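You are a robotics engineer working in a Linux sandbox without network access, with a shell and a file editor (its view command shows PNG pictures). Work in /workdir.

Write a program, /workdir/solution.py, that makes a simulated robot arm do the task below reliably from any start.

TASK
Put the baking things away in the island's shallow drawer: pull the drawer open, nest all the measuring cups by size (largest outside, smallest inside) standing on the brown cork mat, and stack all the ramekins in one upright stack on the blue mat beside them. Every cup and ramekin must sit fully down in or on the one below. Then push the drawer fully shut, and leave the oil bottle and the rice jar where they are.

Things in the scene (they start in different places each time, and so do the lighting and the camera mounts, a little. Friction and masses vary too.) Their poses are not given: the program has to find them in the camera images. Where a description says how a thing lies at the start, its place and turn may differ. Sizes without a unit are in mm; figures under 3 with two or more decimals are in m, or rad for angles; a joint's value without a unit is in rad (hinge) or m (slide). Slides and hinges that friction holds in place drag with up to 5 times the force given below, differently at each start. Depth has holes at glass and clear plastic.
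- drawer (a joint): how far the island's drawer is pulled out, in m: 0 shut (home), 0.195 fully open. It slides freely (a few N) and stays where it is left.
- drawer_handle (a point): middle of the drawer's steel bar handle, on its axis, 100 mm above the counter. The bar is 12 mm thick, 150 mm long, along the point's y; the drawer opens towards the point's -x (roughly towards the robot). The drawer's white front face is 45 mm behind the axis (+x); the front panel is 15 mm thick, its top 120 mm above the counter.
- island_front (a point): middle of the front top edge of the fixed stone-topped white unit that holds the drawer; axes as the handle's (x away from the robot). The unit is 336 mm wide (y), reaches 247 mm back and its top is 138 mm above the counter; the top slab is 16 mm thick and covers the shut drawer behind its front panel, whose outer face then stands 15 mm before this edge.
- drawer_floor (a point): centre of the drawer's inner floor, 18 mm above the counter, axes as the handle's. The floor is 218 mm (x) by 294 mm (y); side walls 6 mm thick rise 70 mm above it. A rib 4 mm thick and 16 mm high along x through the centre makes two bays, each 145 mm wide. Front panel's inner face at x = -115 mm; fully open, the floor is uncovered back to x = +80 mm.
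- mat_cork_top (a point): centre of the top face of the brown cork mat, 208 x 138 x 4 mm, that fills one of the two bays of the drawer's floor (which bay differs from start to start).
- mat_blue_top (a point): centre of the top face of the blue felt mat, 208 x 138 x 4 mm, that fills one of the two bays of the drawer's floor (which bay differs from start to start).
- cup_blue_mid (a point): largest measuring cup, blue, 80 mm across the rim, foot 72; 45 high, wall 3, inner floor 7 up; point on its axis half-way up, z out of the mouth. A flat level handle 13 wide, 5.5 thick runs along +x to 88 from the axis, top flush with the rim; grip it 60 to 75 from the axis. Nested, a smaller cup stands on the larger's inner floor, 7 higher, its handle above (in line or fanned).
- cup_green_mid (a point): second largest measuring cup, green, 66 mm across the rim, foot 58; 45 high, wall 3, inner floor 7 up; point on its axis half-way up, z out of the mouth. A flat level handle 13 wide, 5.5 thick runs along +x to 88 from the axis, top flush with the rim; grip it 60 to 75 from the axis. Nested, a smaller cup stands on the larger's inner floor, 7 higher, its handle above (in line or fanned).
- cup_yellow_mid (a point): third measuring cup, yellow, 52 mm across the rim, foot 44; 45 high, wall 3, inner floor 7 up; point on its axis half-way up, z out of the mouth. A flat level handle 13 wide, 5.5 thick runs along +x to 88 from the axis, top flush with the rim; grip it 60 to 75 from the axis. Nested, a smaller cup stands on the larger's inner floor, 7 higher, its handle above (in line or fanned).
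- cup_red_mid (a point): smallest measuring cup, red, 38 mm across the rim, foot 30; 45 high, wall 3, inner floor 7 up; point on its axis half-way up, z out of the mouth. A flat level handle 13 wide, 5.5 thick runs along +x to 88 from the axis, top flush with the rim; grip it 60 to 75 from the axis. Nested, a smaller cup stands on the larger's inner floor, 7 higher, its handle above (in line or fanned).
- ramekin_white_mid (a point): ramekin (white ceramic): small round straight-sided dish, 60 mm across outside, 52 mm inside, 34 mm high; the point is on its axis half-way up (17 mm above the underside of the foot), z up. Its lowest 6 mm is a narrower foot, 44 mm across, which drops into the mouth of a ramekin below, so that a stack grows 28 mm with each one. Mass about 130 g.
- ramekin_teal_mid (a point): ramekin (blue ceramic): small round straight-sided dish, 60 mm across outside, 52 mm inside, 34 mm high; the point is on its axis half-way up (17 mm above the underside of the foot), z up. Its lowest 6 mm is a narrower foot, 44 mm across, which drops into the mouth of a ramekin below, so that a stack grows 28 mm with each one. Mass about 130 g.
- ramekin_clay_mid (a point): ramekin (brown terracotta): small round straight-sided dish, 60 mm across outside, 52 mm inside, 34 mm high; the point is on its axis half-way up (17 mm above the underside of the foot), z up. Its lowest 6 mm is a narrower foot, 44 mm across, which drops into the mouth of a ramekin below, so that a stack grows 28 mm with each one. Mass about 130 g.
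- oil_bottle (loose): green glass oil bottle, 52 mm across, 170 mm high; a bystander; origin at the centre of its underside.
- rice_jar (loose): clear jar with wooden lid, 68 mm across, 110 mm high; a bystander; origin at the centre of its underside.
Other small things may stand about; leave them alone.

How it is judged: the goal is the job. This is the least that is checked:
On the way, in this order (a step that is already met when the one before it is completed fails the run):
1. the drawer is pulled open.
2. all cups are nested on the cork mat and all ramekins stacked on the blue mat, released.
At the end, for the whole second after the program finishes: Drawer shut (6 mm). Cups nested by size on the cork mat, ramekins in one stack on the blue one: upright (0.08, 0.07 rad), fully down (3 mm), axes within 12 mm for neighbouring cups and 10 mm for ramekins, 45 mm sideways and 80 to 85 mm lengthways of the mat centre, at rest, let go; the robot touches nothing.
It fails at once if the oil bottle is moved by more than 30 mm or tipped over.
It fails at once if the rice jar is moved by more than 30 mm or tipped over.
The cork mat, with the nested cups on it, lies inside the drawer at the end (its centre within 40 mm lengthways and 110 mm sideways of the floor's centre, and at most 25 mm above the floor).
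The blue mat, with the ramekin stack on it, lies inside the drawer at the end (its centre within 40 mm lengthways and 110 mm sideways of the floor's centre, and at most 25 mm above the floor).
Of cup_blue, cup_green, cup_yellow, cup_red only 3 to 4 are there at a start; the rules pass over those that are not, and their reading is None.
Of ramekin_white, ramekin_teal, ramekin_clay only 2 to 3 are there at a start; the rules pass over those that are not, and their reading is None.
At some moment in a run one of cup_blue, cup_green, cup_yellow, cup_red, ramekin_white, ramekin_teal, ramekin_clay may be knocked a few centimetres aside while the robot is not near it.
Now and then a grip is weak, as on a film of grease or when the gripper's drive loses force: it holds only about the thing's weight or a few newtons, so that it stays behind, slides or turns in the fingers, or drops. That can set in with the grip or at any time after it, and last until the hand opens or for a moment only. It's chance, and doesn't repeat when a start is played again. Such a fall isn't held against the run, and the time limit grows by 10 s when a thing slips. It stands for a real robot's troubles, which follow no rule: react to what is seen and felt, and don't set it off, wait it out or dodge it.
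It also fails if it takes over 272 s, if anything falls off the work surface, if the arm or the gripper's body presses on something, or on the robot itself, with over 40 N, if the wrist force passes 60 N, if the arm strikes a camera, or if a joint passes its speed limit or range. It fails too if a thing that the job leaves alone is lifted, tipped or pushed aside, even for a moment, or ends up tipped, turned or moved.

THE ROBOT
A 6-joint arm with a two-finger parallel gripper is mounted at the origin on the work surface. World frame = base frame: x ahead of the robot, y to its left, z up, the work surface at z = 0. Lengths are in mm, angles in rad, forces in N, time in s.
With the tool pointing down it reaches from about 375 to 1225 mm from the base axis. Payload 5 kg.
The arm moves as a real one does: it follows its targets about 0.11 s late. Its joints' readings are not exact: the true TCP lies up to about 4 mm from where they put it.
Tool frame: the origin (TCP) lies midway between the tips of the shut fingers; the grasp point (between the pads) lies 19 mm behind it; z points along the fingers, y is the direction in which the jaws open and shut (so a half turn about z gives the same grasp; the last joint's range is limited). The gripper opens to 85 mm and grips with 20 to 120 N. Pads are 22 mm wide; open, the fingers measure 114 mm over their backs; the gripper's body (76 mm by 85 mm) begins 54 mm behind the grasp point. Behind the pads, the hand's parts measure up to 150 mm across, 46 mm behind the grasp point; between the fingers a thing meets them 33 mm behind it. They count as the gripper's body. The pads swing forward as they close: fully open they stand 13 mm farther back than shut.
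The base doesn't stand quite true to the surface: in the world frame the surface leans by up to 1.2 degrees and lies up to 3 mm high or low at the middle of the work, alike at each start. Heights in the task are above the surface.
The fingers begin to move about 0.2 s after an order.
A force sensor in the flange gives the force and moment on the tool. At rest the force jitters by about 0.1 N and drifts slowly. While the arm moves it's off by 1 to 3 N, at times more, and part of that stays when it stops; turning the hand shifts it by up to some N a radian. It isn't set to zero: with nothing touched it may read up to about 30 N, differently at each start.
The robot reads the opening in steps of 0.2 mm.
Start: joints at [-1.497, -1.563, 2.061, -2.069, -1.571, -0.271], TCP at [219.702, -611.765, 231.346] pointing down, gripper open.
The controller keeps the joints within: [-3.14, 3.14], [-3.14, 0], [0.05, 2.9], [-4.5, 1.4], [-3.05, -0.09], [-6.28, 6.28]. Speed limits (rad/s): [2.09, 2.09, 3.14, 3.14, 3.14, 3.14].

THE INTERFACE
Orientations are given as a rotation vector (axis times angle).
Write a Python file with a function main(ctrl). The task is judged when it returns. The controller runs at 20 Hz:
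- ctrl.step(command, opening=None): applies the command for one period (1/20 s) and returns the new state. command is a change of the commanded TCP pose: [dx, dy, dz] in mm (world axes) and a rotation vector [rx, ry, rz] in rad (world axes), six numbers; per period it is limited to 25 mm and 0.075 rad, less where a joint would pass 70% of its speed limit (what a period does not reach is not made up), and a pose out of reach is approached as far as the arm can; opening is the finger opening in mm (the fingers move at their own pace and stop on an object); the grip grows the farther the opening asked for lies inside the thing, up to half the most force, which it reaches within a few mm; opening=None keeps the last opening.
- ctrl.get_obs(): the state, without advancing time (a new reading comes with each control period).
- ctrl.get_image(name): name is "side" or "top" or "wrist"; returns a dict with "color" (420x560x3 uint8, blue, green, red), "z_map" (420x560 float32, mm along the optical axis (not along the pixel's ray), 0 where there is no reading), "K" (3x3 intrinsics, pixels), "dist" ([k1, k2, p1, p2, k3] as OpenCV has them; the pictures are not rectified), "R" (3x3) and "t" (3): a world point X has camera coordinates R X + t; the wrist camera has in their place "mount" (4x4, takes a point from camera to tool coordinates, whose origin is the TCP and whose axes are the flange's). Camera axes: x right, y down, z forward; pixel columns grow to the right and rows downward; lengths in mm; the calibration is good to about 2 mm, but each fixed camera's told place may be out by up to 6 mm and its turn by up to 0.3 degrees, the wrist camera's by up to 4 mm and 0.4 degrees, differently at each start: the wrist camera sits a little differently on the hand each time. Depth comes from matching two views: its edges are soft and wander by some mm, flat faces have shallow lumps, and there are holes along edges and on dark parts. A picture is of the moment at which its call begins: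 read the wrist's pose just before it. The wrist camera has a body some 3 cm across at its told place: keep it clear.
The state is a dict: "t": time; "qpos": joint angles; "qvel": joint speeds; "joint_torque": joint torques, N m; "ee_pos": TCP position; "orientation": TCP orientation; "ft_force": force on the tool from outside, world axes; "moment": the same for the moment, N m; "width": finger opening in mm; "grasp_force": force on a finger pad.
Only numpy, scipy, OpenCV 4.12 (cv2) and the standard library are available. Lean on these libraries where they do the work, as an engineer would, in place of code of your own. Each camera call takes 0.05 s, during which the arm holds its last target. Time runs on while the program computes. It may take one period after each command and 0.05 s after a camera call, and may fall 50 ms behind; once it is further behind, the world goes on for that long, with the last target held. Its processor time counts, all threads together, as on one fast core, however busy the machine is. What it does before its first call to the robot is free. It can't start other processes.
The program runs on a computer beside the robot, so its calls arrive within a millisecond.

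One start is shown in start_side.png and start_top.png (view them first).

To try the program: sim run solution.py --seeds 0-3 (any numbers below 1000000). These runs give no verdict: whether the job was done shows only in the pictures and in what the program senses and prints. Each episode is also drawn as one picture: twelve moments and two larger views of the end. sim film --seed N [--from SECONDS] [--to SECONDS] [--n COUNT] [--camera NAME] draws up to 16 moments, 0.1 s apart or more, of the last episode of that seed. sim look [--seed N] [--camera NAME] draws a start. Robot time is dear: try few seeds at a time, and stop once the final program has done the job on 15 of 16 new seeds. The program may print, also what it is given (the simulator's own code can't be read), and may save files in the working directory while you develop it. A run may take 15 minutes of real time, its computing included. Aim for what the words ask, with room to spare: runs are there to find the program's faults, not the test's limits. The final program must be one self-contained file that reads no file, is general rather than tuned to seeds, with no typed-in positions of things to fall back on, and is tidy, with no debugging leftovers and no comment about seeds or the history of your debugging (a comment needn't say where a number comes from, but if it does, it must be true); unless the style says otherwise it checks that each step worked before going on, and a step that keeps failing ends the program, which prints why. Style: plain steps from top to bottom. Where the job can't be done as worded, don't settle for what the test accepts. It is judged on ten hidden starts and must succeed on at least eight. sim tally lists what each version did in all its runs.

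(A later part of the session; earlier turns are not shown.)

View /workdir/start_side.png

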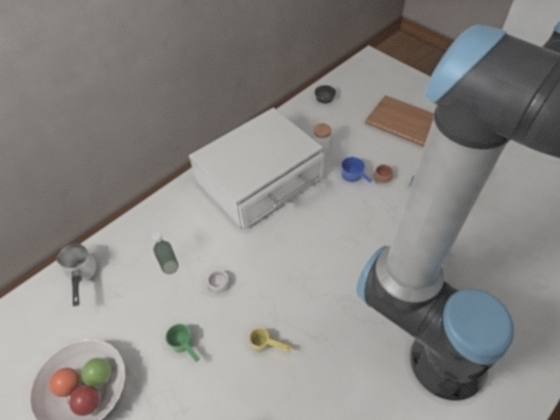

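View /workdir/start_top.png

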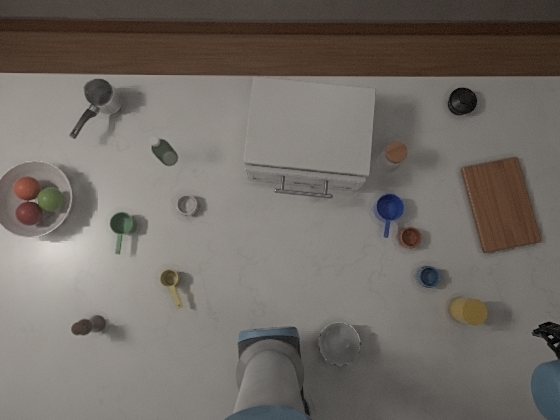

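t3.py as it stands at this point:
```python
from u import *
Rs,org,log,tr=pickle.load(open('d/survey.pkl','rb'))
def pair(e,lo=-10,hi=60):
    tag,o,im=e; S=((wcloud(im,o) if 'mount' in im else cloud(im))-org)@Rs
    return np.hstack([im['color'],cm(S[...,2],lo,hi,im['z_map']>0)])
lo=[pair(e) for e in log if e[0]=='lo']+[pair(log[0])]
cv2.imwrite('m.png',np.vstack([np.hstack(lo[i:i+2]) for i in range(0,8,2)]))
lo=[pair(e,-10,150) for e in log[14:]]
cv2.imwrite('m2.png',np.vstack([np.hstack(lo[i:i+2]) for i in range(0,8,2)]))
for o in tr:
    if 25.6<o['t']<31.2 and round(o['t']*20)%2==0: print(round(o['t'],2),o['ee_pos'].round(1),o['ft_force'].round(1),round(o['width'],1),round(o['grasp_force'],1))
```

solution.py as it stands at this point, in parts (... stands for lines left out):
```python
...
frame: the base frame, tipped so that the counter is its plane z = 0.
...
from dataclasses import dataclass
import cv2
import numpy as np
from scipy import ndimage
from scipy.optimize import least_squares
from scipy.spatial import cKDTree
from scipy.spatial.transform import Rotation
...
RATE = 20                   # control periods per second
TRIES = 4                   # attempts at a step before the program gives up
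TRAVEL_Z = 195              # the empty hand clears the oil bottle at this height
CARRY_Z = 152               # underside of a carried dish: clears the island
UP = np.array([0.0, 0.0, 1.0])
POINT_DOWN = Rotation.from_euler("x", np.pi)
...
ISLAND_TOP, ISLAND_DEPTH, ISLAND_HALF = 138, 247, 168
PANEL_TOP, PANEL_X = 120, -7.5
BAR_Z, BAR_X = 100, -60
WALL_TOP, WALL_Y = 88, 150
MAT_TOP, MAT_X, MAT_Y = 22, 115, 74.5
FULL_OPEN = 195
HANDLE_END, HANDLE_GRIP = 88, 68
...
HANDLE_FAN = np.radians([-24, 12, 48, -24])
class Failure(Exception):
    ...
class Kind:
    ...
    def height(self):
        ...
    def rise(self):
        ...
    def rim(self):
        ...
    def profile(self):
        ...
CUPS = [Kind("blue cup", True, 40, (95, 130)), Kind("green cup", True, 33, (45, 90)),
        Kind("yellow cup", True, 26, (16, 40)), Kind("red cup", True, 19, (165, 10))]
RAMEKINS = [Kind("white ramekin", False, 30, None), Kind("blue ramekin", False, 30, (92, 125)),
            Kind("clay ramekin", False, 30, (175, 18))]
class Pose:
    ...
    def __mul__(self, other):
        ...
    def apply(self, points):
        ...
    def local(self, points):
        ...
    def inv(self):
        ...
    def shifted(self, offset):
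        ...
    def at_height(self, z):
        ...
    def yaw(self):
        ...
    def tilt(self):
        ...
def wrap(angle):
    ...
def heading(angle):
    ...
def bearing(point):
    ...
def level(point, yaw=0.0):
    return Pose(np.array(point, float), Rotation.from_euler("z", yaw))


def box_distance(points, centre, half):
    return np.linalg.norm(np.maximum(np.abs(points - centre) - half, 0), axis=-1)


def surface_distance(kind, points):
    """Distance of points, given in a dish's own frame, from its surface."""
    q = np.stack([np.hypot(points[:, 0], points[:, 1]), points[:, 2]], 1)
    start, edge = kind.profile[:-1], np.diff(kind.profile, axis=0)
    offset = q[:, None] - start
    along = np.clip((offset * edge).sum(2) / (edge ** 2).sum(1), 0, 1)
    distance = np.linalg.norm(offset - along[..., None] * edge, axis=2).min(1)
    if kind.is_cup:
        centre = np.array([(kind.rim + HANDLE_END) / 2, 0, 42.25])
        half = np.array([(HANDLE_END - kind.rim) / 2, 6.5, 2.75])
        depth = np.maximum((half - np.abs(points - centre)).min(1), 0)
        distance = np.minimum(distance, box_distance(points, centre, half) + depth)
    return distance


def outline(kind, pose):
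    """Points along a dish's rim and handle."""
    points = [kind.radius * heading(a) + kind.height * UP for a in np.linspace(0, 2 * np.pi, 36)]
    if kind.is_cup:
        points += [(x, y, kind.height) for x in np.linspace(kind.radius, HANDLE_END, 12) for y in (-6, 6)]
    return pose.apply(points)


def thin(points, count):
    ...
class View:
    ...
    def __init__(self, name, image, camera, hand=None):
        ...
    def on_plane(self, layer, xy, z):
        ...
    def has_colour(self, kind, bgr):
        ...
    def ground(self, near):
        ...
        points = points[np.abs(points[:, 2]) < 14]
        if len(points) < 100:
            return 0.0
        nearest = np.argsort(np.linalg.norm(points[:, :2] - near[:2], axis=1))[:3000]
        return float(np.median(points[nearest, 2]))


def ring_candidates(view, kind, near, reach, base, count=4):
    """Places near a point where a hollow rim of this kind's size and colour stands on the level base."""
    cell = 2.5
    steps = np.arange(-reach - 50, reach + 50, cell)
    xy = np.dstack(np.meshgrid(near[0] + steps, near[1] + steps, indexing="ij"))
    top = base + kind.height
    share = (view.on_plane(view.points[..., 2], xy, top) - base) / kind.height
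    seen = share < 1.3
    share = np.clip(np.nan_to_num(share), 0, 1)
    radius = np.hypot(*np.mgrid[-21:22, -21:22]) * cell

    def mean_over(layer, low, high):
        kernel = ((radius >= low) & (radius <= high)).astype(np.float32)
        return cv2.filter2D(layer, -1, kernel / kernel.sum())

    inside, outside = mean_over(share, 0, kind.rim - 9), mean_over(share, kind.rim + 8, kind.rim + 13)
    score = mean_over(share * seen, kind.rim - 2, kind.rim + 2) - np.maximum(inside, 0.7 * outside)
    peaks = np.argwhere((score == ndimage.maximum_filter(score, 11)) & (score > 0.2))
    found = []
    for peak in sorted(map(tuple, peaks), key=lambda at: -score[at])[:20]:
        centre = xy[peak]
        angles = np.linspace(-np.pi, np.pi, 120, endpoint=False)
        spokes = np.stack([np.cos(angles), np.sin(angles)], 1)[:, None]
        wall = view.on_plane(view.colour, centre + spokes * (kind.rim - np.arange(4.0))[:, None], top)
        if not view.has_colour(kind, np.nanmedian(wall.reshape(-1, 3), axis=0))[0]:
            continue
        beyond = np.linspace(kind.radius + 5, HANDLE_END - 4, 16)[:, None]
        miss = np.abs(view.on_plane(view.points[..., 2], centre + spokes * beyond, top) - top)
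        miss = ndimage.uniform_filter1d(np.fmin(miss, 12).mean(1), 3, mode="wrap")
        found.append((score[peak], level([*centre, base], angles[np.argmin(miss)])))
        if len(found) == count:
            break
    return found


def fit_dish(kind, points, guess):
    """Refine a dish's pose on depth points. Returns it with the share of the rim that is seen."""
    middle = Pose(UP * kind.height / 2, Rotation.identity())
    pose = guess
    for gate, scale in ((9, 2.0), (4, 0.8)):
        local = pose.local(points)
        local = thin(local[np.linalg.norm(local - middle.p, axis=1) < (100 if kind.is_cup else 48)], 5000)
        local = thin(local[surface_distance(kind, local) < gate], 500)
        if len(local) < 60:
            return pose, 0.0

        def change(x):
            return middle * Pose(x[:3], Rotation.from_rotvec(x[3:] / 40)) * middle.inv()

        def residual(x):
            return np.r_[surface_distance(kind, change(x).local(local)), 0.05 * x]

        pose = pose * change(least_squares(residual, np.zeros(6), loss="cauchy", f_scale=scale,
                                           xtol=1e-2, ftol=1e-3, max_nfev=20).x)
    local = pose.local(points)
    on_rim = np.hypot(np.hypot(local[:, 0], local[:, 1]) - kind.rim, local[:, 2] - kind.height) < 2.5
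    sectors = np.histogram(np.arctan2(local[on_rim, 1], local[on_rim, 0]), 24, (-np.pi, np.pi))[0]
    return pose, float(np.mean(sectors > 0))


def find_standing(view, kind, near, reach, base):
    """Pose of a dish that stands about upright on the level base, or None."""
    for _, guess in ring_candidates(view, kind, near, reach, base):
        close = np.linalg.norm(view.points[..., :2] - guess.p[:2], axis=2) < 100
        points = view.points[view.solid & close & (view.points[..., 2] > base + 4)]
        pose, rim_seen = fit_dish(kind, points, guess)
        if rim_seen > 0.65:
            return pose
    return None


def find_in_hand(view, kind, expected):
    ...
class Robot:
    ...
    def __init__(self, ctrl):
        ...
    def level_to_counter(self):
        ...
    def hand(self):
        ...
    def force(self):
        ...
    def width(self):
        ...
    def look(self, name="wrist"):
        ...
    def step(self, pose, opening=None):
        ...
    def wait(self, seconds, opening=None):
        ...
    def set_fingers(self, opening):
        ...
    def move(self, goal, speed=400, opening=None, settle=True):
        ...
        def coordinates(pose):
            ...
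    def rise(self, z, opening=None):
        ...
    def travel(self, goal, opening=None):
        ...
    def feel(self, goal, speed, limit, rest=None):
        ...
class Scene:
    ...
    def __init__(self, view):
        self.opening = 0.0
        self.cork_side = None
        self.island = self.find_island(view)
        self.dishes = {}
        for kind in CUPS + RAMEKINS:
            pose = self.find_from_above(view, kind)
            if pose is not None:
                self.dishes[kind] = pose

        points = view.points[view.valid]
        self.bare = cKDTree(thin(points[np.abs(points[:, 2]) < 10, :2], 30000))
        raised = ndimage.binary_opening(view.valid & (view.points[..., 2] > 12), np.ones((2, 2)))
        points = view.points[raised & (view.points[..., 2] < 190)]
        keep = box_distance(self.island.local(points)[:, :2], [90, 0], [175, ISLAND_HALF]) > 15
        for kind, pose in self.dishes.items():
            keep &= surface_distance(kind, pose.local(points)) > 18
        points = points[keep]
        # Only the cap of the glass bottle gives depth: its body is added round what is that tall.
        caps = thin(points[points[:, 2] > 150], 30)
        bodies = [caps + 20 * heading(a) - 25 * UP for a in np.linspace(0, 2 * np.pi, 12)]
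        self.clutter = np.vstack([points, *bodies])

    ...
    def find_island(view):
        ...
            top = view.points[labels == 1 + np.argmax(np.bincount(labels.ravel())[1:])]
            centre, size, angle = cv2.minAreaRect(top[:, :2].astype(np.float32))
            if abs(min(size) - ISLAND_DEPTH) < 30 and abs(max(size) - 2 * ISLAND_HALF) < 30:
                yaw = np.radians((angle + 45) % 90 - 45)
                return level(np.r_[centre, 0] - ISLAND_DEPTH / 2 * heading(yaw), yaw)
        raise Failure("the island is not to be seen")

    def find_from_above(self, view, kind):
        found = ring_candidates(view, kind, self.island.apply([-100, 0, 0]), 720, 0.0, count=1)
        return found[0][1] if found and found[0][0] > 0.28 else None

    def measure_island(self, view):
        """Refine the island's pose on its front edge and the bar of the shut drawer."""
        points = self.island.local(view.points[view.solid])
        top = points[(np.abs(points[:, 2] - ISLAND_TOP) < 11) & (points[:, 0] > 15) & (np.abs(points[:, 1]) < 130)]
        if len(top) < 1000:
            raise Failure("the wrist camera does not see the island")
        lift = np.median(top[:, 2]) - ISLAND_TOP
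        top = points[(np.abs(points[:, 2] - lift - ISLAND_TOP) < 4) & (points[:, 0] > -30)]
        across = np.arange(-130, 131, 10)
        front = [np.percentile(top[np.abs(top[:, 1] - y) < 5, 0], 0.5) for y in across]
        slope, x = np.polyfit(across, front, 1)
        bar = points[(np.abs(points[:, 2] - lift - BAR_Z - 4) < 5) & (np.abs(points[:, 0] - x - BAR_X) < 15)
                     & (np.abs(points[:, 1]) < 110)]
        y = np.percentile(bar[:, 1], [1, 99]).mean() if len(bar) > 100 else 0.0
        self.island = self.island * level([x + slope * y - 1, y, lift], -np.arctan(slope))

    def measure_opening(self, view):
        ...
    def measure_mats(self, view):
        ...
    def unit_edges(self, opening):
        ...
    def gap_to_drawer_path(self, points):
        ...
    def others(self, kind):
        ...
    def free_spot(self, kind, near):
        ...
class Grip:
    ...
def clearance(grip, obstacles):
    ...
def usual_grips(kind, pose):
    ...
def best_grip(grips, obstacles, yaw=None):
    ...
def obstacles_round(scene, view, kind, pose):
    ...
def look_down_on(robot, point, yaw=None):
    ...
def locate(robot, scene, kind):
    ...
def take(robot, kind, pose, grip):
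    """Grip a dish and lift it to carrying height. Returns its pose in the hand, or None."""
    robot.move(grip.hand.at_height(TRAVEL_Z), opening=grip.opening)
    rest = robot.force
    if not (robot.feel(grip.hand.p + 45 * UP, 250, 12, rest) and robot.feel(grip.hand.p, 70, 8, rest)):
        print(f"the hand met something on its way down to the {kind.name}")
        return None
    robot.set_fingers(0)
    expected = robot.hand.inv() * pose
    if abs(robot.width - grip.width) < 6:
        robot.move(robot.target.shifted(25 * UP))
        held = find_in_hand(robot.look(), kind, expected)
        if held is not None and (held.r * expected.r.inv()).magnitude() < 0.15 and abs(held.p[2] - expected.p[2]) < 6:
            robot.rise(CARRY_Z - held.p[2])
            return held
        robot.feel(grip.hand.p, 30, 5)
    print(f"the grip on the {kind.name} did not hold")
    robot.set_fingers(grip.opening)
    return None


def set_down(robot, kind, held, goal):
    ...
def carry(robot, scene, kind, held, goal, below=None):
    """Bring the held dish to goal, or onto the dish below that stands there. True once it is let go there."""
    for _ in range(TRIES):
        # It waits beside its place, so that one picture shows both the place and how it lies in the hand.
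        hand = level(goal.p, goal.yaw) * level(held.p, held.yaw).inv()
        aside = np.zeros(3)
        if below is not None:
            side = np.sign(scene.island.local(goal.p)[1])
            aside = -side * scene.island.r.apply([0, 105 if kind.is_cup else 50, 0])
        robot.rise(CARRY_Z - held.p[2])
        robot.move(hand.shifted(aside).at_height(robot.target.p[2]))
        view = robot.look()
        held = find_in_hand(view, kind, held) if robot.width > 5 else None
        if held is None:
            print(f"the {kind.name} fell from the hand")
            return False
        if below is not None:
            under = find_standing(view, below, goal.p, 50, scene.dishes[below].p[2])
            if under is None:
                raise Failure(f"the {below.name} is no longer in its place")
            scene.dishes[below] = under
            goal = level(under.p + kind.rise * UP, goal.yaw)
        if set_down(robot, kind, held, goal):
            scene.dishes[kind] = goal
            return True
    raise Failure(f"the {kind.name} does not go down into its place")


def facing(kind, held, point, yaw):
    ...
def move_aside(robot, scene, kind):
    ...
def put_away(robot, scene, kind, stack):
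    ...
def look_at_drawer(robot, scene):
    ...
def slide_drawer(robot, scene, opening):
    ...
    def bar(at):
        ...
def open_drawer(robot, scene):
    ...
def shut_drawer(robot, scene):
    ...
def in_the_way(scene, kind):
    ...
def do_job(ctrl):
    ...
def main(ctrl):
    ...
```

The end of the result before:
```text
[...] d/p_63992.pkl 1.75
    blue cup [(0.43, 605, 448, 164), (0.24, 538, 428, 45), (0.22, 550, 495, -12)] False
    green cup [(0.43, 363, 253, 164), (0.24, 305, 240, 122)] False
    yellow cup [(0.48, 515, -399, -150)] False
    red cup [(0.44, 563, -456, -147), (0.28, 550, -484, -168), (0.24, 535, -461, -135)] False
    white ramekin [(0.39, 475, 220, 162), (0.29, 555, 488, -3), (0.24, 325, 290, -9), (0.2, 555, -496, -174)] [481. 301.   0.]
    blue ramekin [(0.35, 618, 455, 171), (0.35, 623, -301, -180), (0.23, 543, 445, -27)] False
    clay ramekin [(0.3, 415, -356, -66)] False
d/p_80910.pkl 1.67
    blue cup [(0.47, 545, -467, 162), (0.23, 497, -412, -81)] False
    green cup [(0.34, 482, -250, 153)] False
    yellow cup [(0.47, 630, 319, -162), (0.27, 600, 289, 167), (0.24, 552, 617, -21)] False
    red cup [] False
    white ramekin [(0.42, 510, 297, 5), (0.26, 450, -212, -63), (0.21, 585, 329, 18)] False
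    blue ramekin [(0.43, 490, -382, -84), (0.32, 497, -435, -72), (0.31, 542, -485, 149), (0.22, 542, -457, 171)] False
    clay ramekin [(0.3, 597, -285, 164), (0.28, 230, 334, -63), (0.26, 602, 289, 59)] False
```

```bash
cd /workdir; python3 - <<'E'
s=open('solution.py').read()
a=s.index('    def find_from_above'); b=s.index('    def measure_island')
s=s[:a]+s[b:]
s=s.replace("pose = self.find_from_above(view, kind)","pose = find_from_above(view, kind)")
s=s.replace('''def ring_candidates(''','''def find_from_above(view, kind):
    """Rough pose of a dish on the counter, by its size and colour in the top camera, or None."""
    raised = view.valid & (view.points[..., 2] > 14)
    coloured = view.has_colour(kind, view.colour).reshape(raised.shape)
    size = (2 * kind.radius + 4, kind.radius + HANDLE_END + 2 if kind.is_cup else 2 * kind.radius + 4)
    # The second mask frees a dish that touches a thing of another colour.
    for mask in (raised, raised & coloured):
        labels, _ = ndimage.label(ndimage.binary_closing(mask, np.ones((3, 3))))
        for label, box in enumerate(ndimage.find_objects(labels), 1):
            blob = labels[box] == label
            if not 40 < blob.sum() < 900:
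                continue
            points = view.points[box][blob & raised[box]]
            centre, sides, _ = cv2.minAreaRect(points[:, :2].astype(np.float32))
            colour = np.median(view.colour[box][ndimage.binary_fill_holes(blob)], axis=0)
            if (np.abs(np.sort(sides) - size).max() > 16 or not view.has_colour(kind, colour)[0]
                    or not -11 < np.percentile(points[:, 2], 95) - kind.height < 6):
                continue
            if not kind.is_cup:
                return level([*centre, 0])
            spread = points[:, :2] - points[:, :2].mean(0)
            far = np.linalg.norm(spread, axis=1)
            yaw = bearing(spread[far > far.max() - 10].mean(0))
            return level(np.r_[centre, 0] - (HANDLE_END - kind.radius) / 2 * heading(yaw), yaw)
    return None


def ring_candidates(''',1)
s=s.replace('''    seen = share < 1.3
''','''    on_rim = np.abs(share - 1) * kind.height < 7
''')
s=s.replace('''    inside, outside = mean_over(share, 0, kind.rim - 9), mean_over(share, kind.rim + 8, kind.rim + 13)
    score = mean_over(share * seen, kind.rim - 2, kind.rim + 2) - np.maximum(inside, 0.7 * outside)
    peaks = np.argwhere((score == ndimage.maximum_filter(score, 11)) & (score > 0.2))''','''    score = (mean_over(on_rim.astype(np.float32), kind.rim - 1.5, kind.rim + 1.5)
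             - 0.5 * mean_over(share, 0, kind.rim - 9))
    peaks = np.argwhere((score == ndimage.maximum_filter(score, 7)) & (score > 0.15))''')
open('solution.py','w').write(s)
E
cat > t7.py <<'E'
import solution as S, pickle, glob, time, numpy as np
from solution import *
class C:
    def __init__(s,D): s.D=D
    def get_obs(s): return s.D['o']
    def get_image(s,n): return s.D[n]
for f in sorted(glob.glob('d/p_*')):
    View.rays.clear(); t=time.process_time()
    c=C(pickle.load(open(f,'rb')));r=Robot(c); v=r.look('top'); sc=Scene(v); t=time.process_time()-t
    print(f,round(t,2),[(k.name[:3]+k.name[-3:],*map(int,p.p[:2]),int(np.degrees(p.yaw)),*(map(int,sc.free_spot(k,p.p).p[:2]) if in_the_way(sc,k) else [])) for k,p in sc.dishes.items()])
    if '20592' in f: keep=r,sc,c
r,sc,c=keep; View.rays.clear()
Rs,org,log,tr=pickle.load(open('d/survey.pkl','rb'))
for tag,o,im in log[:14]:
    c.D={'o':o,'wrist':im}; t=time.process_time(); v=r.look(); print(tag,'view',round(time.process_time()-t,3))
    for k in CUPS+RAMEKINS:
        t=time.process_time(); p=find_standing(v,k,v.hand.p,130,v.ground(v.hand.p)); t=time.process_time()-t
        if p is not None:
            g,gap=best_grip(usual_grips(k,p),obstacles_round(sc,v,k,p),bearing(p.p))
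            print('   ',k.name,p.p.round(1),round(p.yaw,3),round(p.tilt,3),round(t,2),'gap',round(gap),g.opening)
c.D={'o':log[14][1],'wrist':log[14][2]}; v=r.look(); print(sc.island.p,sc.island.yaw); sc.measure_island(v); print(sc.island.p,sc.island.yaw); sc.measure_opening(v); print(sc.opening)
c.D={'o':log[20][1],'wrist':log[20][2]}; v=r.look(); sc.measure_opening(v); sc.measure_mats(v); print(sc.opening,sc.cork_side)
E
OMP_NUM_THREADS=1 python3 t7.py
```

```text
d/p_11998.pkl 0.54 [('blucup', 429, 407, 173), ('grecup', 564, -255, -174, 509, -340), ('yelcup', 562, -485, 174), ('redcup', 520, 489, 175), ('whikin', 604, -381, 0), ('clakin', 579, 280, 0)]
d/p_12555.pkl 0.67 [('blucup', 521, 332, -144), ('grecup', 486, -281, -179), ('yelcup', 529, -396, 172), ('redcup', 562, 455, 171), ('whikin', 619, -287, 0), ('blukin', 458, -522, 0)]
d/p_13947.pkl 0.55 [('blucup', 587, 413, 159), ('grecup', 435, 413, -154), ('yelcup', 432, -277, 164, 482, -362), ('redcup', 643, -366, -162), ('blukin', 349, -420, 0), ('clakin', 526, -282, 0, 501, -352)]
d/p_18192.pkl 0.55 [('blucup', 528, -378, -179), ('grecup', 361, 331, -148), ('yelcup', 682, 297, 146), ('redcup', 674, -355, -132), ('whikin', 420, -324, 0), ('clakin', 568, -232, 0)]
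d/p_20592.pkl 0.49 [('blucup', 362, 239, 156), ('grecup', 515, 503, -142), ('yelcup', 544, -298, -139), ('redcup', 437, -207, 161, 442, -247), ('whikin', 470, 372, 0), ('blukin', 551, -183, 0), ('clakin', 370, -331, 0)]
d/p_22487.pkl 0.45 [('blucup', 530, 515, -127), ('grecup', 561, 243, 152), ('redcup', 570, -306, -175), ('whikin', 384, -473, 0), ('blukin', 483, 353, 0)]
d/p_25613.pkl 0.41 [('blucup', 668, 388, -151), ('grecup', 510, -427, 150), ('redcup', 665, -339, -154), ('blukin', 546, -344, 0), ('clakin', 525, 172, 0, 530, 297)]
d/p_25647.pkl 0.44 [('blucup', 373, 234, -150), ('grecup', 357, -413, -175), ('yelcup', 546, 479, 151), ('redcup', 606, -369, 163), ('whikin', 490, -435, 0), ('blukin', 506, 206, 0), ('clakin', 462, -202, 0, 437, -302)]
d/p_39969.pkl 0.43 [('blucup', 612, 291, 165), ('grecup', 645, -411, 172), ('yelcup', 354, -303, 175), ('redcup', 370, 425, -133), ('whikin', 554, 399, 0), ('clakin', 497, -321, 0)]
d/p_41569.pkl 0.44 [('blucup', 524, 456, -174), ('grecup', 445, -166, -177), ('yelcup', 519, 310, -163), ('redcup', 652, -417, -151), ('whikin', 459, -363, 0), ('blukin', 586, -279, 0), ('clakin', 603, 357, 0)]
d/p_4439.pkl 0.41 [('blucup', 510, -282, -164), ('grecup', 364, 296, 172), ('yelcup', 560, -476, 164), ('redcup', 542, 548, 170), ('whikin', 414, -441, 0), ('blukin', 472, 252, 0, 462, 302), ('clakin', 627, -344, 0)]
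d/p_54489.pkl 0.45 [('grecup', 614, 305, 166), ('yelcup', 442, -227, 179, 447, -297), ('redcup', 546, -496, 177), ('whikin', 570, -387, 0), ('blukin', 418, -505, 0), ('clakin', 541, 206, 0)]
d/p_63992.pkl 0.41 [('blucup', 614, 449, 169), ('grecup', 366, 252, 169), ('yelcup', 523, -412, -151), ('redcup', 565, -462, -147), ('whikin', 477, 222, 0, 482, 302), ('blukin', 628, -305, 0), ('clakin', 414, -360, 0)]
d/p_80910.pkl 0.43 [('blucup', 555, -475, 156), ('grecup', 490, -252, 150), ('yelcup', 643, 326, -160), ('whikin', 512, 303, 0), ('blukin', 490, -386, 0), ('clakin', 598, -288, 0)]
hi view 0.686
    yellow cup [ 535.2 -298.2    8.3] -2.369 0.033 0.11 gap 50 36
    red cup [ 437.1 -221.1    7.6] 2.771 0.02 0.14 gap 50 36
    clay ramekin [ 374.7 -338.8    8.4] 3.142 0.005 0.08 gap 50 82
lo view 0.01
    red cup [ 436.8 -221.3    7.5] 2.749 0.018 0.11 gap 50 36
    clay ramekin [ 374.7 -339.3    8.1] 3.142 0.005 0.09 gap 50 82
hi view 0.116
    yellow cup [ 539.4 -298.9    8.4] -2.401 0.007 0.08 gap 50 36
    red cup [ 440.5 -220.3    7.9] 2.775 0.016 0.09 gap 50 36
    blue ramekin [ 555.8 -196.     7.9] 0.89 0.024 0.09 gap 14 82
lo view 0.011
    yellow cup [ 539.5 -299.1    8.2] -2.388 0.009 0.08 gap 50 36
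    blue ramekin [ 553.4 -196.     7.7] -1.675 0.026 0.15 gap 16 82
hi view 0.014
    red cup [ 438.7 -216.8    8.1] 2.829 0.015 0.1 gap 50 36
    clay ramekin [ 373.7 -339.3    8.8] -3.142 0.007 0.08 gap 50 82
lo view 0.008
    red cup [ 438.1 -218.     7.7] 2.829 0.014 0.06 gap 50 36
    clay ramekin [ 377.4 -336.     8.7] -3.142 0.019 0.11 gap 50 82
hi view 0.022
    yellow cup [ 539.6 -298.5    8.7] -2.434 0.018 0.09 gap 50 36
    red cup [ 441.6 -215.3    8. ] 2.818 0.033 0.15 gap 50 36
    blue ramekin [ 555.5 -191.5    7.9] 0.785 0.011 0.08 gap 14 82
    clay ramekin [ 378.5 -339.3    9. ] 2.095 0.021 0.12 gap 15 82
lo view 0.018
    yellow cup [ 542.4 -297.4    8.7] -2.464 0.013 0.14 gap 50 36
    blue ramekin [ 555.6 -191.1    7.7] 0.838 0.006 0.14 gap 14 82
hi view 0.016
    blue cup [367.2 235.4   5.5] 2.666 0.005 0.11 gap 50 36
lo view 0.015
    blue cup [367.1 235.5   5.4] 2.669 0.007 0.1 gap 50 36
hi view 0.014
    blue cup [368.5 238.6   5.7] 2.74 0.011 0.15 gap 50 36
    green cup [513.9 488.    4.5] -2.492 0.019 0.11 gap 27 36
    white ramekin [477.2 359.1   5.2] 1.885 0.012 0.11 gap 24 82
lo view 0.015
    white ramekin [477.1 359.4   5. ] 1.885 0.008 0.1 gap 22 82
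hi view 0.017
    green cup [513.9 489.1   4.7] -2.529 0.01 0.13 gap 28 36
    white ramekin [477.7 363.9   5.5] 1.833 0.014 0.12 gap 20 82
lo view 0.015
    green cup [514.1 488.9   4.6] -2.513 0.011 0.11 gap 27 36
[585.68611641  40.74839163   0.        ] 0.11207813579057602
[591.32736634  31.88323568   6.99421545] 0.10919483276564623
0.7855103309905687
188.46704061053026 -1
```

```bash
cd /workdir; python3 - <<'E'
s=open('solution.py').read()
a=s.index('def surface_distance'); b=s.index('    if kind.is_cup:\n        centre')
s=s[:a]+'''def surface_distance(kind, points, eye=None):
    """Distance of points, given in a dish's own frame, from its surface (the part facing eye, if given)."""
    q = np.stack([np.hypot(points[:, 0], points[:, 1]), points[:, 2]], 1)
    start, edge = kind.profile[:-1], np.diff(kind.profile, axis=0)
    offset = q[:, None] - start
    along = np.clip((offset * edge).sum(2) / (edge ** 2).sum(1), 0, 1)
    distance = np.linalg.norm(offset - along[..., None] * edge, axis=2)
    if eye is not None:
        sight = eye - points
        outward = (sight[:, :2] * points[:, :2]).sum(1) / np.maximum(q[:, 0], 1e-6)
        distance[np.outer(sight[:, 2], edge[:, 0]) < np.outer(outward, edge[:, 1])] = 99
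    distance = distance.min(1)
'''+s[b:]
s=s.replace("def fit_dish(kind, points, guess):","def fit_dish(kind, points, eye, guess):")
s=s.replace('''        local = thin(local[surface_distance(kind, local) < gate], 500)''','''        local = thin(local[surface_distance(kind, local, pose.local(eye)) < gate], 500)''')
s=s.replace('''            return np.r_[surface_distance(kind, change(x).local(local)), 0.05 * x]''','''            return np.r_[surface_distance(kind, change(x).local(local), pose.local(eye)), 0.05 * x]''')
s=s.replace("fit_dish(kind, points, guess)\n        if rim","fit_dish(kind, points, view.camera.p, guess)\n        if rim")
s=s.replace("fit_dish(kind, points, guess)\n        if np","fit_dish(kind, points, view.hand.local(view.camera.p), guess)\n        if np")
open('solution.py','w').write(s)
E
OMP_NUM_THREADS=1 python3 t7.py | grep -v ^d/ | grep -v view | sort
cat > hook.py <<'E'

# ---- development hooks
import pickle as _pk, time as _tm
_main = main
class _Spy:
    def __init__(s, c): s.c=c; s.log=[]; s.tr=[]
    def get_obs(s): return s.c.get_obs()
    def step(s,cmd,opening=None):
        o=s.c.step(cmd,opening); s.tr.append((o,opening)); return o
    def get_image(s,n):
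        o=s.c.get_obs(); im=s.c.get_image(n); s.log.append((n,o,im)); return im
def main(ctrl):
    global print
    import builtins
    spy=_Spy(ctrl)
    print=lambda *a: builtins.print('%.1f'%ctrl.get_obs()['t'],*a)
    try: _main(spy)
    finally:
        tag=int(spy.log[0][2]['color'].sum())%100000
        builtins.print('log',tag)
        _pk.dump((spy.log,spy.tr),open('d/r_%d.pkl'%tag,'wb'))
E
cat > go.sh <<'E'
cat solution.py $2 hook.py > dev.py; sim run dev.py --seeds $1
E
sh go.sh 1
```

```text
    blue cup [367.1 235.5   5.4] 2.67 0.007 0.07 gap 50 36
    blue cup [367.2 235.4   5.5] 2.666 0.006 0.06 gap 50 36
    blue cup [367.2 235.5   5.7] 2.692 0.009 0.08 gap 50 36
    blue ramekin [ 554.8 -191.7    7.5] -1.675 0.01 0.09 gap 15 82
    blue ramekin [ 555.  -191.4    7.7] 0.89 0.009 0.07 gap 13 82
    blue ramekin [ 555.4 -191.4    7.9] 0.785 0.011 0.06 gap 14 82
    blue ramekin [ 555.7 -191.2    7.7] 0.838 0.007 0.07 gap 14 82
    clay ramekin [ 373.6 -339.3    8.8] 3.142 0.008 0.06 gap 50 82
    clay ramekin [ 373.6 -339.6    8.7] 2.094 0.011 0.07 gap 50 82
    clay ramekin [ 374.  -339.2    8.5] -3.142 0.002 0.07 gap 50 82
    clay ramekin [ 374.6 -338.8    8.4] 3.142 0.004 0.08 gap 50 82
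    clay ramekin [ 374.6 -339.3    8.1] -3.142 0.005 0.08 gap 50 82
    green cup [513.7 488.    4.6] -2.532 0.015 0.07 gap 30 36
    green cup [513.9 489.1   4.7] -2.529 0.01 0.09 gap 28 36
    green cup [514.1 488.9   4.6] -2.513 0.011 0.08 gap 27 36
    red cup [ 438.1 -217.5    7.6] 2.811 0.004 0.09 gap 50 36
    red cup [ 438.1 -218.     7.6] 2.829 0.014 0.07 gap 50 36
    red cup [ 438.4 -217.5    7.8] 2.799 0.003 0.1 gap 50 36
    red cup [ 438.4 -218.     7.5] 2.824 0.009 0.07 gap 50 36
    red cup [ 438.5 -217.5    8. ] 0.205 0.006 0.1 gap 15 36
    red cup [ 438.6 -216.9    8.1] 2.821 0.019 0.08 gap 50 36
    red cup [ 438.7 -217.     8. ] 2.829 0.012 0.08 gap 50 36
    white ramekin [476.5 359.3   5.3] 1.833 0.009 0.08 gap 24 82
    white ramekin [477.1 359.1   5.2] 1.885 0.012 0.07 gap 24 82
    white ramekin [477.1 359.4   5. ] 1.885 0.008 0.07 gap 22 82
    yellow cup [ 538.9 -298.8    8.1] -2.396 0.007 0.09 gap 50 36
    yellow cup [ 539.4 -298.9    8.4] -2.401 0.008 0.07 gap 50 36
    yellow cup [ 539.4 -298.9    8.6] -2.465 0.007 0.07 gap 50 36
    yellow cup [ 539.5 -299.1    8.2] -2.428 0.01 0.08 gap 50 36
    yellow cup [ 539.6 -298.6    8.7] -2.434 0.019 0.07 gap 50 36
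0.7855103309905687
188.46704061053026 -1
[585.68611641  40.74839163   0.        ] 0.11207813579057602
[591.32736634  31.88323568   6.99421545] 0.10919483276564623
seed 1: ran (71.83 s, 0.88 s of it while the program computed)
  peaks (forces smoothed over 0.04 s; joint_speed as a share of its limit): {'wrist_N': 6.44, 'joint_speed': 0.55}
  printed:
    0.4 found: blue cup, green cup, yellow cup, red cup, white ramekin, blue ramekin, clay ramekin
    0.4 moving the red cup out of the drawer's way
    7.7 the grip on the red cup did not hold
    32.5 open 192.05121323679114
    46.4 blue cup off [0.4 0.1 0.2] tilt 0.005 46.3167
    61.3 green cup off [ 0.4  0.1 -0.4] tilt 0.002 61.1833
    70.4 gave up: the green cup is no longer in its place
    log 20592
seed 1 drawn, picture: /workdir/pics/film_18_1.png
1 run
```

View /workdir/pics/film_18_1.png

```bash
cd /workdir; cat > sheet.py <<'E'
import sys,pickle,cv2,numpy as np
log,tr=pickle.load(open(f'd/r_{sys.argv[1]}.pkl','rb'))
a,b=float(sys.argv[2]),float(sys.argv[3])
I=[]
for i,(n,o,im) in enumerate(log):
    if a<=o['t']<=b:
        c=im['color'].copy(); cv2.putText(c,f"{i} t={o['t']:.1f} w={o['width']:.1f} f={o['grasp_force']:.0f}",(5,22),0,.7,(0,255,255),2); I.append(cv2.resize(c,(480,360)))
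while len(I)%4: I.append(I[0]*0)
cv2.imwrite('m.png',np.vstack([np.hstack(I[i:i+4]) for i in range(0,len(I),4)]))
E
cat > trace.py <<'E'
import sys,pickle,numpy as np
log,tr=pickle.load(open(f'd/r_{sys.argv[1]}.pkl','rb'))
for o,w in [x for x in tr if float(sys.argv[2])<=x[0]['t']<=float(sys.argv[3])][::int(sys.argv[4])]:
    print(round(o['t'],2),o['ee_pos'].round(1),o['ft_force'].round(1),round(o['width'],1),round(o['grasp_force'],1),w)
E
mv trace.py trc.py; python3 sheet.py 20592 1 80; python3 trc.py 20592 5 8.5 3
```

View /workdir/m.png

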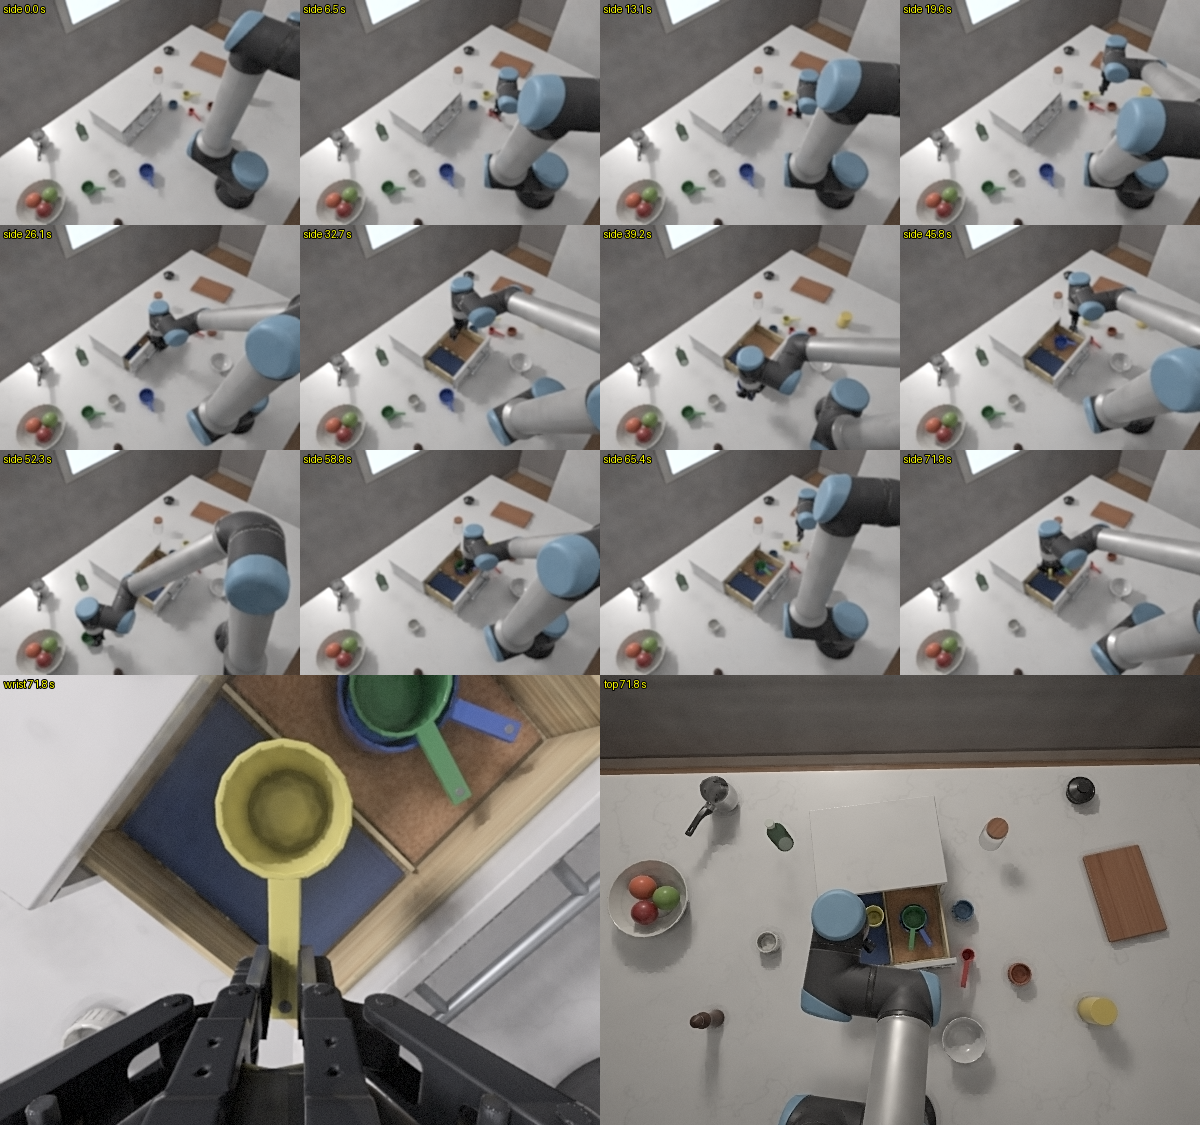

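```text
5.02 [ 375.4 -196.8   72.4] [ 3.6 -8.9 -4.1] 36.0 0.0 None
5.17 [ 375.2 -196.9   62. ] [ 3.3 -8.5 -4.6] 36.0 0.0 None
5.32 [ 375.  -197.    51.5] [ 3.2 -8.5 -4.4] 36.0 0.0 None
5.47 [ 374.8 -197.    42.5] [ 3.2 -8.7 -5.6] 36.0 0.0 None
5.62 [ 374.8 -197.    40.3] [ 3.2 -8.4 -5.1] 36.0 0.0 0
5.77 [ 374.8 -197.    40.2] [ 3.  -8.6 -5.1] 30.2 0.0 0
5.92 [ 374.8 -197.    40.2] [ 2.9 -8.6 -4.3] 10.9 59.2 0
6.07 [ 374.8 -197.    40.3] [ 3.4 -8.5 -4.9] 10.9 58.9 None
6.22 [ 374.7 -196.7   47.2] [ 3.3 -7.9 -5.8] 12.9 5.0 None
6.37 [ 375.3 -197.    61.9] [ 3.3 -8.8 -5.3] 10.4 0.0 None
6.52 [ 375.3 -196.9   65.2] [ 3.8 -8.8 -5.7] 0.0 0.0 None
6.79 [ 375.2 -196.8   65.2] [ 4.2 -8.5 -5.6] 0.0 0.0 None
6.94 [ 375.2 -196.9   62.7] [ 3.9 -8.1 -5. ] 0.0 0.0 None
7.09 [ 375.1 -196.9   58.3] [ 3.4 -8.7 -5.2] 0.0 0.0 None
7.24 [ 375.  -196.9   53.8] [ 3.3 -8.9 -5.4] 0.0 0.0 None
7.39 [ 375.  -197.    49.3] [ 3.2 -9.3 -4.7] 0.0 0.2 None
7.54 [ 374.9 -197.    44.8] [ 2.7 -8.5 -4.6] 0.0 0.2 None
7.69 [ 374.8 -197.    40.9] [ 3.5 -8.8 -5.1] 0.0 0.2 None
7.84 [ 374.8 -197.    40.2] [ 3.6 -8.4 -4.3] 0.0 0.2 36
7.99 [ 374.8 -197.    40.2] [ 4.2 -8.7 -4.3] 13.3 0.0 36
8.14 [ 374.8 -197.    40.2] [ 4.1 -8.7 -4.3] 35.1 0.0 None
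8.29 [ 374.8 -197.    40.2] [ 4.  -8.6 -4.4] 36.0 0.0 None
8.44 [ 374.7 -196.7   44.3] [ 3.2 -8.5 -8.2] 36.0 0.0 None
```

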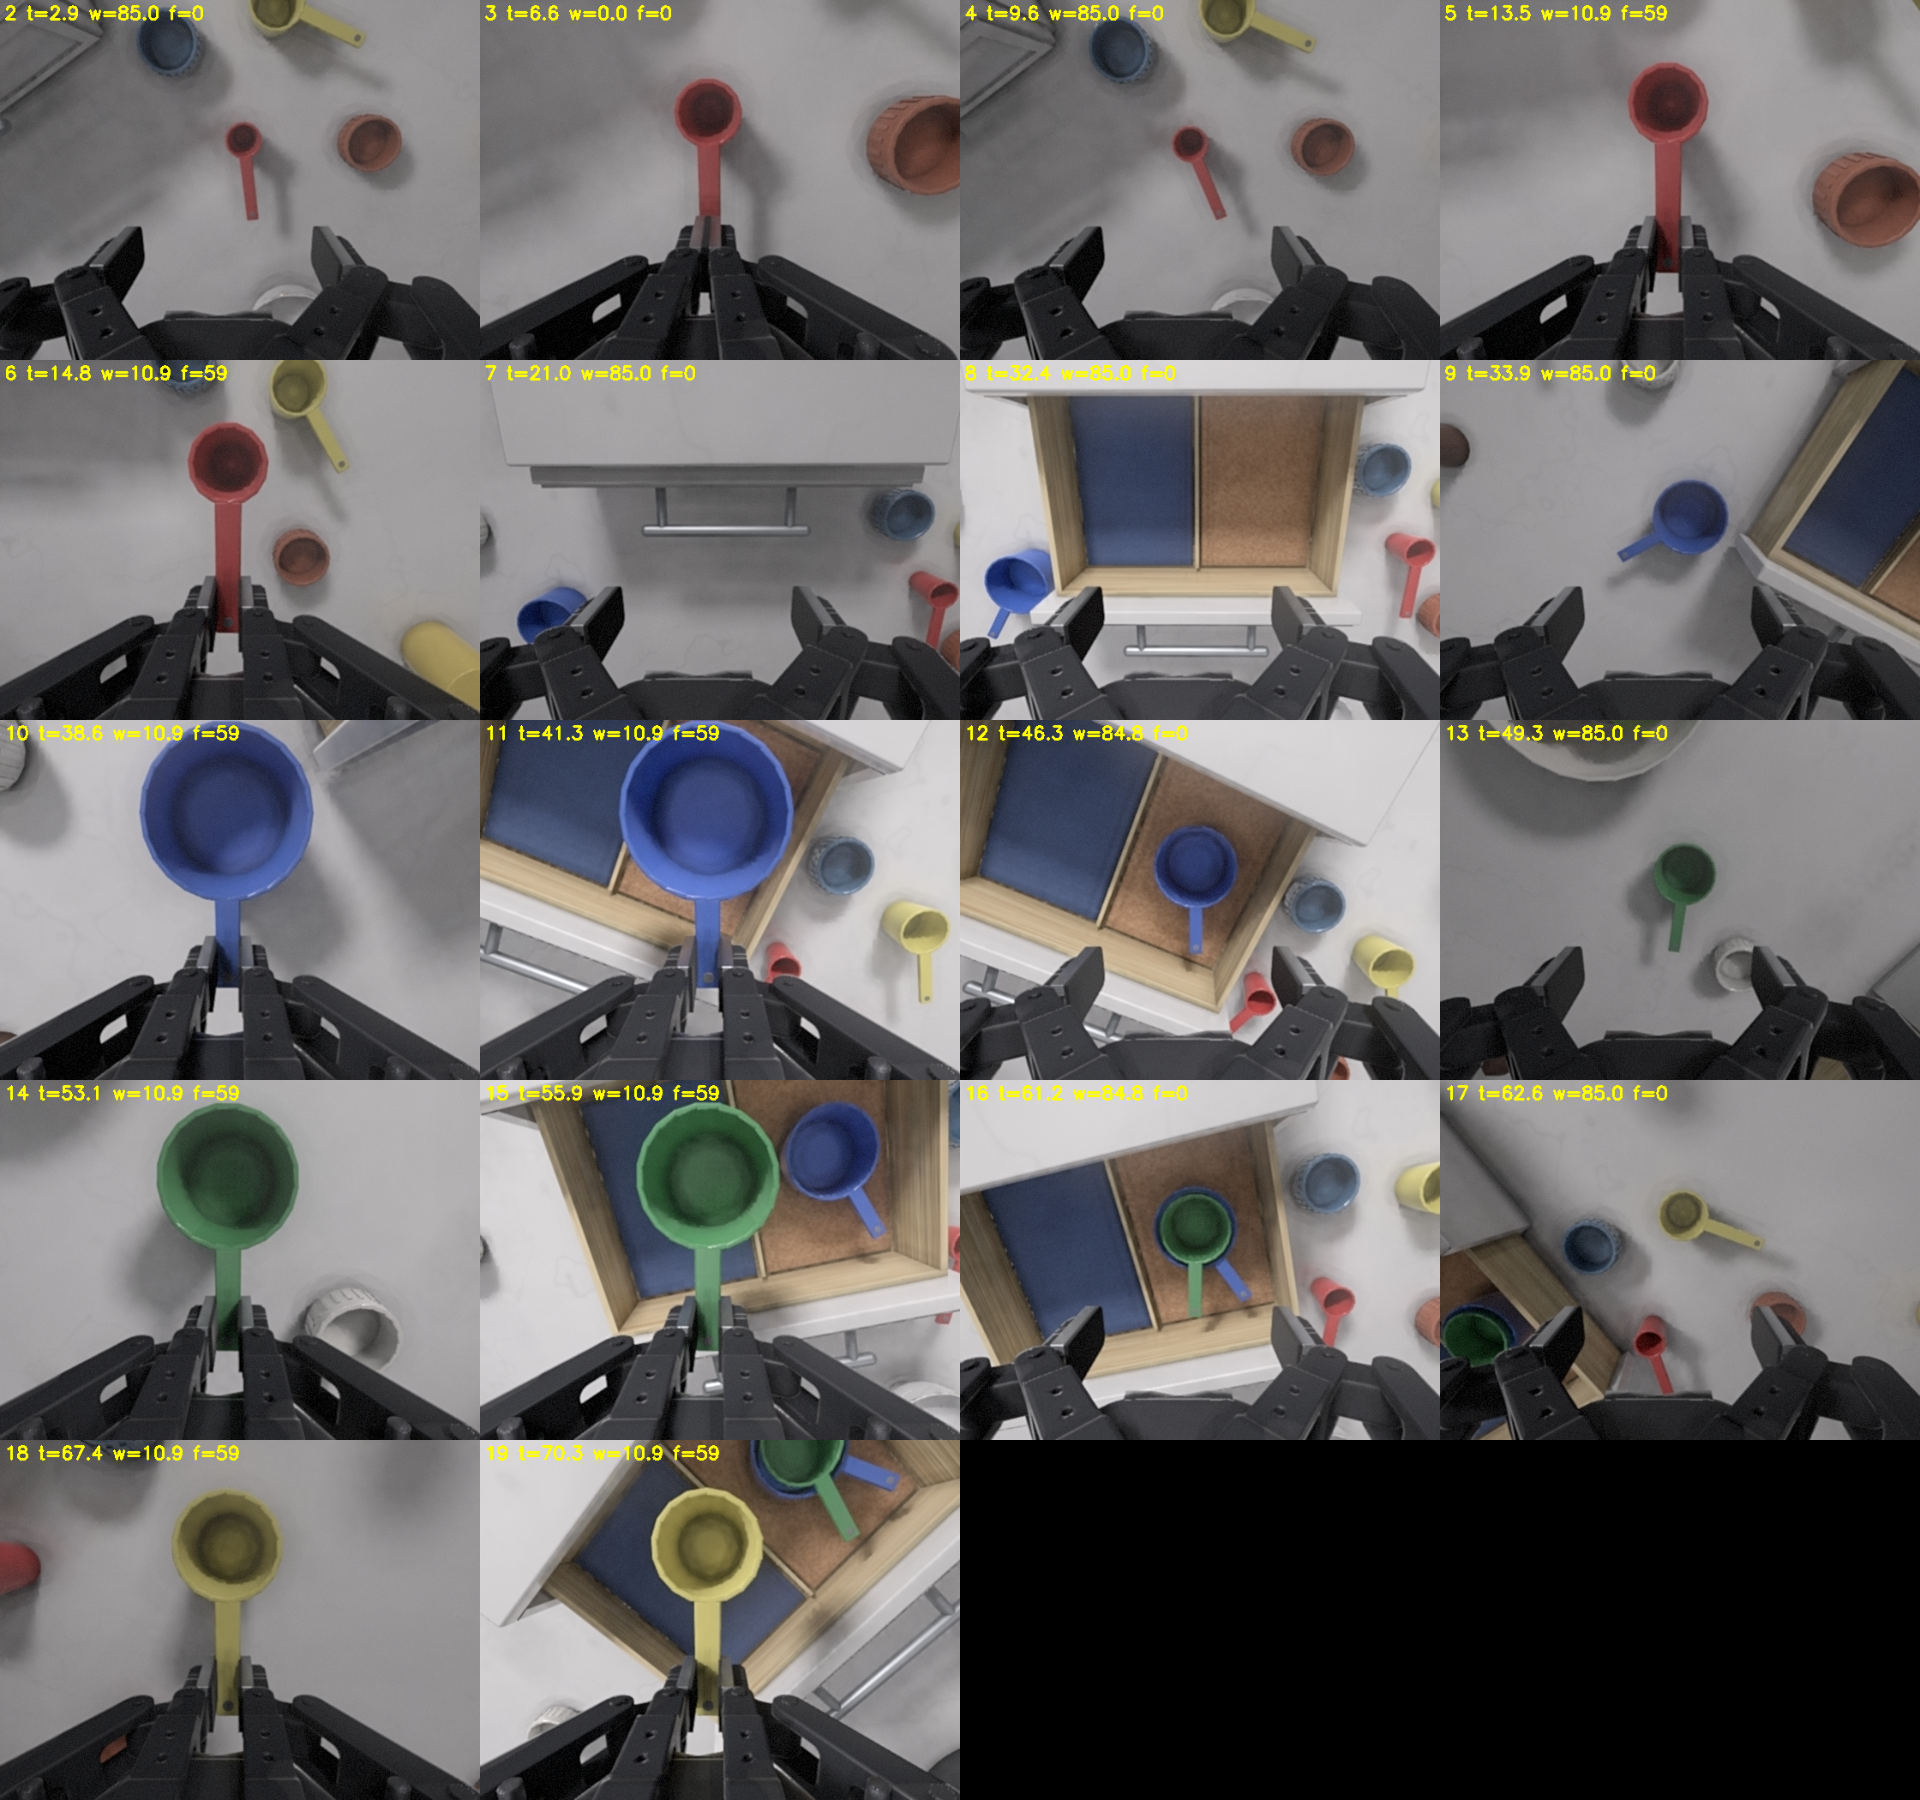

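```bash
cd /workdir; python3 - <<'E'
s=open('solution.py').read()
s=s.replace('''            side = np.sign(scene.island.local(goal.p)[1])
            aside = -side * scene.island.r.apply([0, 105 if kind.is_cup else 50, 0])
''','''            side = np.sign(scene.island.local(goal.p)[1])
            aside = hand.r.apply([15, -side * 105, 0] if kind.is_cup else [-50, 0, 0])
''')
s=s.replace('''        robot.feel(grip.hand.p, 30, 5)
''','''        if robot.width > 5:
            robot.feel(grip.hand.p, 30, 5)
''')
open('solution.py','w').write(s)
E
sh go.sh 1-4
```

```text
seed 1: ran (109.86 s, 1.26 s of it while the program computed)
  peaks (forces smoothed over 0.04 s; joint_speed as a share of its limit): {'wrist_N': 14.98, 'joint_speed': 0.62}
  printed:
    0.5 found: blue cup, green cup, yellow cup, red cup, white ramekin, blue ramekin, clay ramekin
    0.5 moving the red cup out of the drawer's way
    25.8 open 192.05244505574967
    39.6 blue cup off [0.6 0.2 0.2] tilt 0.006 39.525
    54.4 green cup off [ 0.4  0.  -0.3] tilt 0.002 54.3417
    68.4 yellow cup off [ 0.3 -0.1 -0.3] tilt 0.01 68.3083
    80.7 red cup off [ 0.7  0.5 -0. ] tilt 0.016 80.65
    87.8 the grip on the white ramekin did not hold
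    94.6 the grip on the white ramekin did not hold
    101.2 the grip on the white ramekin did not hold
    108.0 the grip on the white ramekin did not hold
    108.5 gave up: the white ramekin could not be put away
    log 20592
seed 2: ran (114.98 s, 1.13 s of it while the program computed)
  peaks (forces smoothed over 0.04 s; joint_speed as a share of its limit): {'wrist_N': 15.82, 'joint_speed': 0.48}
  printed:
    0.3 found: blue cup, green cup, yellow cup, red cup, white ramekin, blue ramekin, clay ramekin
    0.3 moving the blue ramekin out of the drawer's way
    27.4 open 192.9542549053548
    40.8 blue cup off [0.7 0.2 0.1] tilt 0.007 40.725
    54.9 green cup off [ 0.3  0.1 -0.7] tilt 0.006 54.8833
    70.1 yellow cup off [-0.1 -0.5 -0.8] tilt 0.008 70.025
    85.9 red cup off [ 0.6 -0.2 -0.8] tilt 0.016 85.825
    92.9 the grip on the white ramekin did not hold
    99.6 the grip on the white ramekin did not hold
    106.4 the grip on the white ramekin did not hold
    113.1 the grip on the white ramekin did not hold
    113.6 gave up: the white ramekin could not be put away
    log 4439
seed 3: ran (85.45 s, 1.0 s of it while the program computed)
  peaks (forces smoothed over 0.04 s; joint_speed as a share of its limit): {'wrist_N': 15.93, 'joint_speed': 0.47}
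  printed:
    0.3 found: blue cup, green cup, yellow cup, white ramekin, blue ramekin, clay ramekin
    15.6 open 190.04076333044435
    29.7 blue cup off [-0.2  0.4 -0.5] tilt 0.004 29.6167
    42.7 green cup off [ 0.4  0.  -0. ] tilt 0.003 42.6417
    56.3 yellow cup off [ 0.3 -0.3  0.1] tilt 0.002 56.2417
    63.2 the grip on the white ramekin did not hold
    70.1 the grip on the white ramekin did not hold
    76.8 the grip on the white ramekin did not hold
    83.6 the grip on the white ramekin did not hold
    84.1 gave up: the white ramekin could not be put away
    log 80910
seed 4: ran (100.02 s, 0.97 s of it while the program computed)
  peaks (forces smoothed over 0.04 s; joint_speed as a share of its limit): {'wrist_N': 13.22, 'joint_speed': 0.48}
  printed:
    0.3 found: blue cup, green cup, yellow cup, red cup, white ramekin, blue ramekin
    15.4 open 190.2725611465421
    28.3 blue cup off [ 0.  -0.1 -0.5] tilt 0.003 28.2917
    42.0 green cup off [ 0.3 -0.1 -0.2] tilt 0.004 41.9917
    55.9 yellow cup off [ 0.8 -0.3 -0.1] tilt 0.007 55.8667
    71.1 red cup off [ 0.7 -0.5 -0.1] tilt 0.014 71.075
    77.5 the grip on the white ramekin did not hold
    84.5 the grip on the white ramekin did not hold
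    91.3 the grip on the white ramekin did not hold
    98.2 the grip on the white ramekin did not hold
    98.7 gave up: the white ramekin could not be put away
    log 12555
seed 1 drawn, picture: /workdir/pics/film_22_1.png
seed 2 drawn, picture: /workdir/pics/film_22_2.png
seed 3 drawn, picture: /workdir/pics/film_22_3.png
seed 4 drawn, picture: /workdir/pics/film_22_4.png
4 run
```

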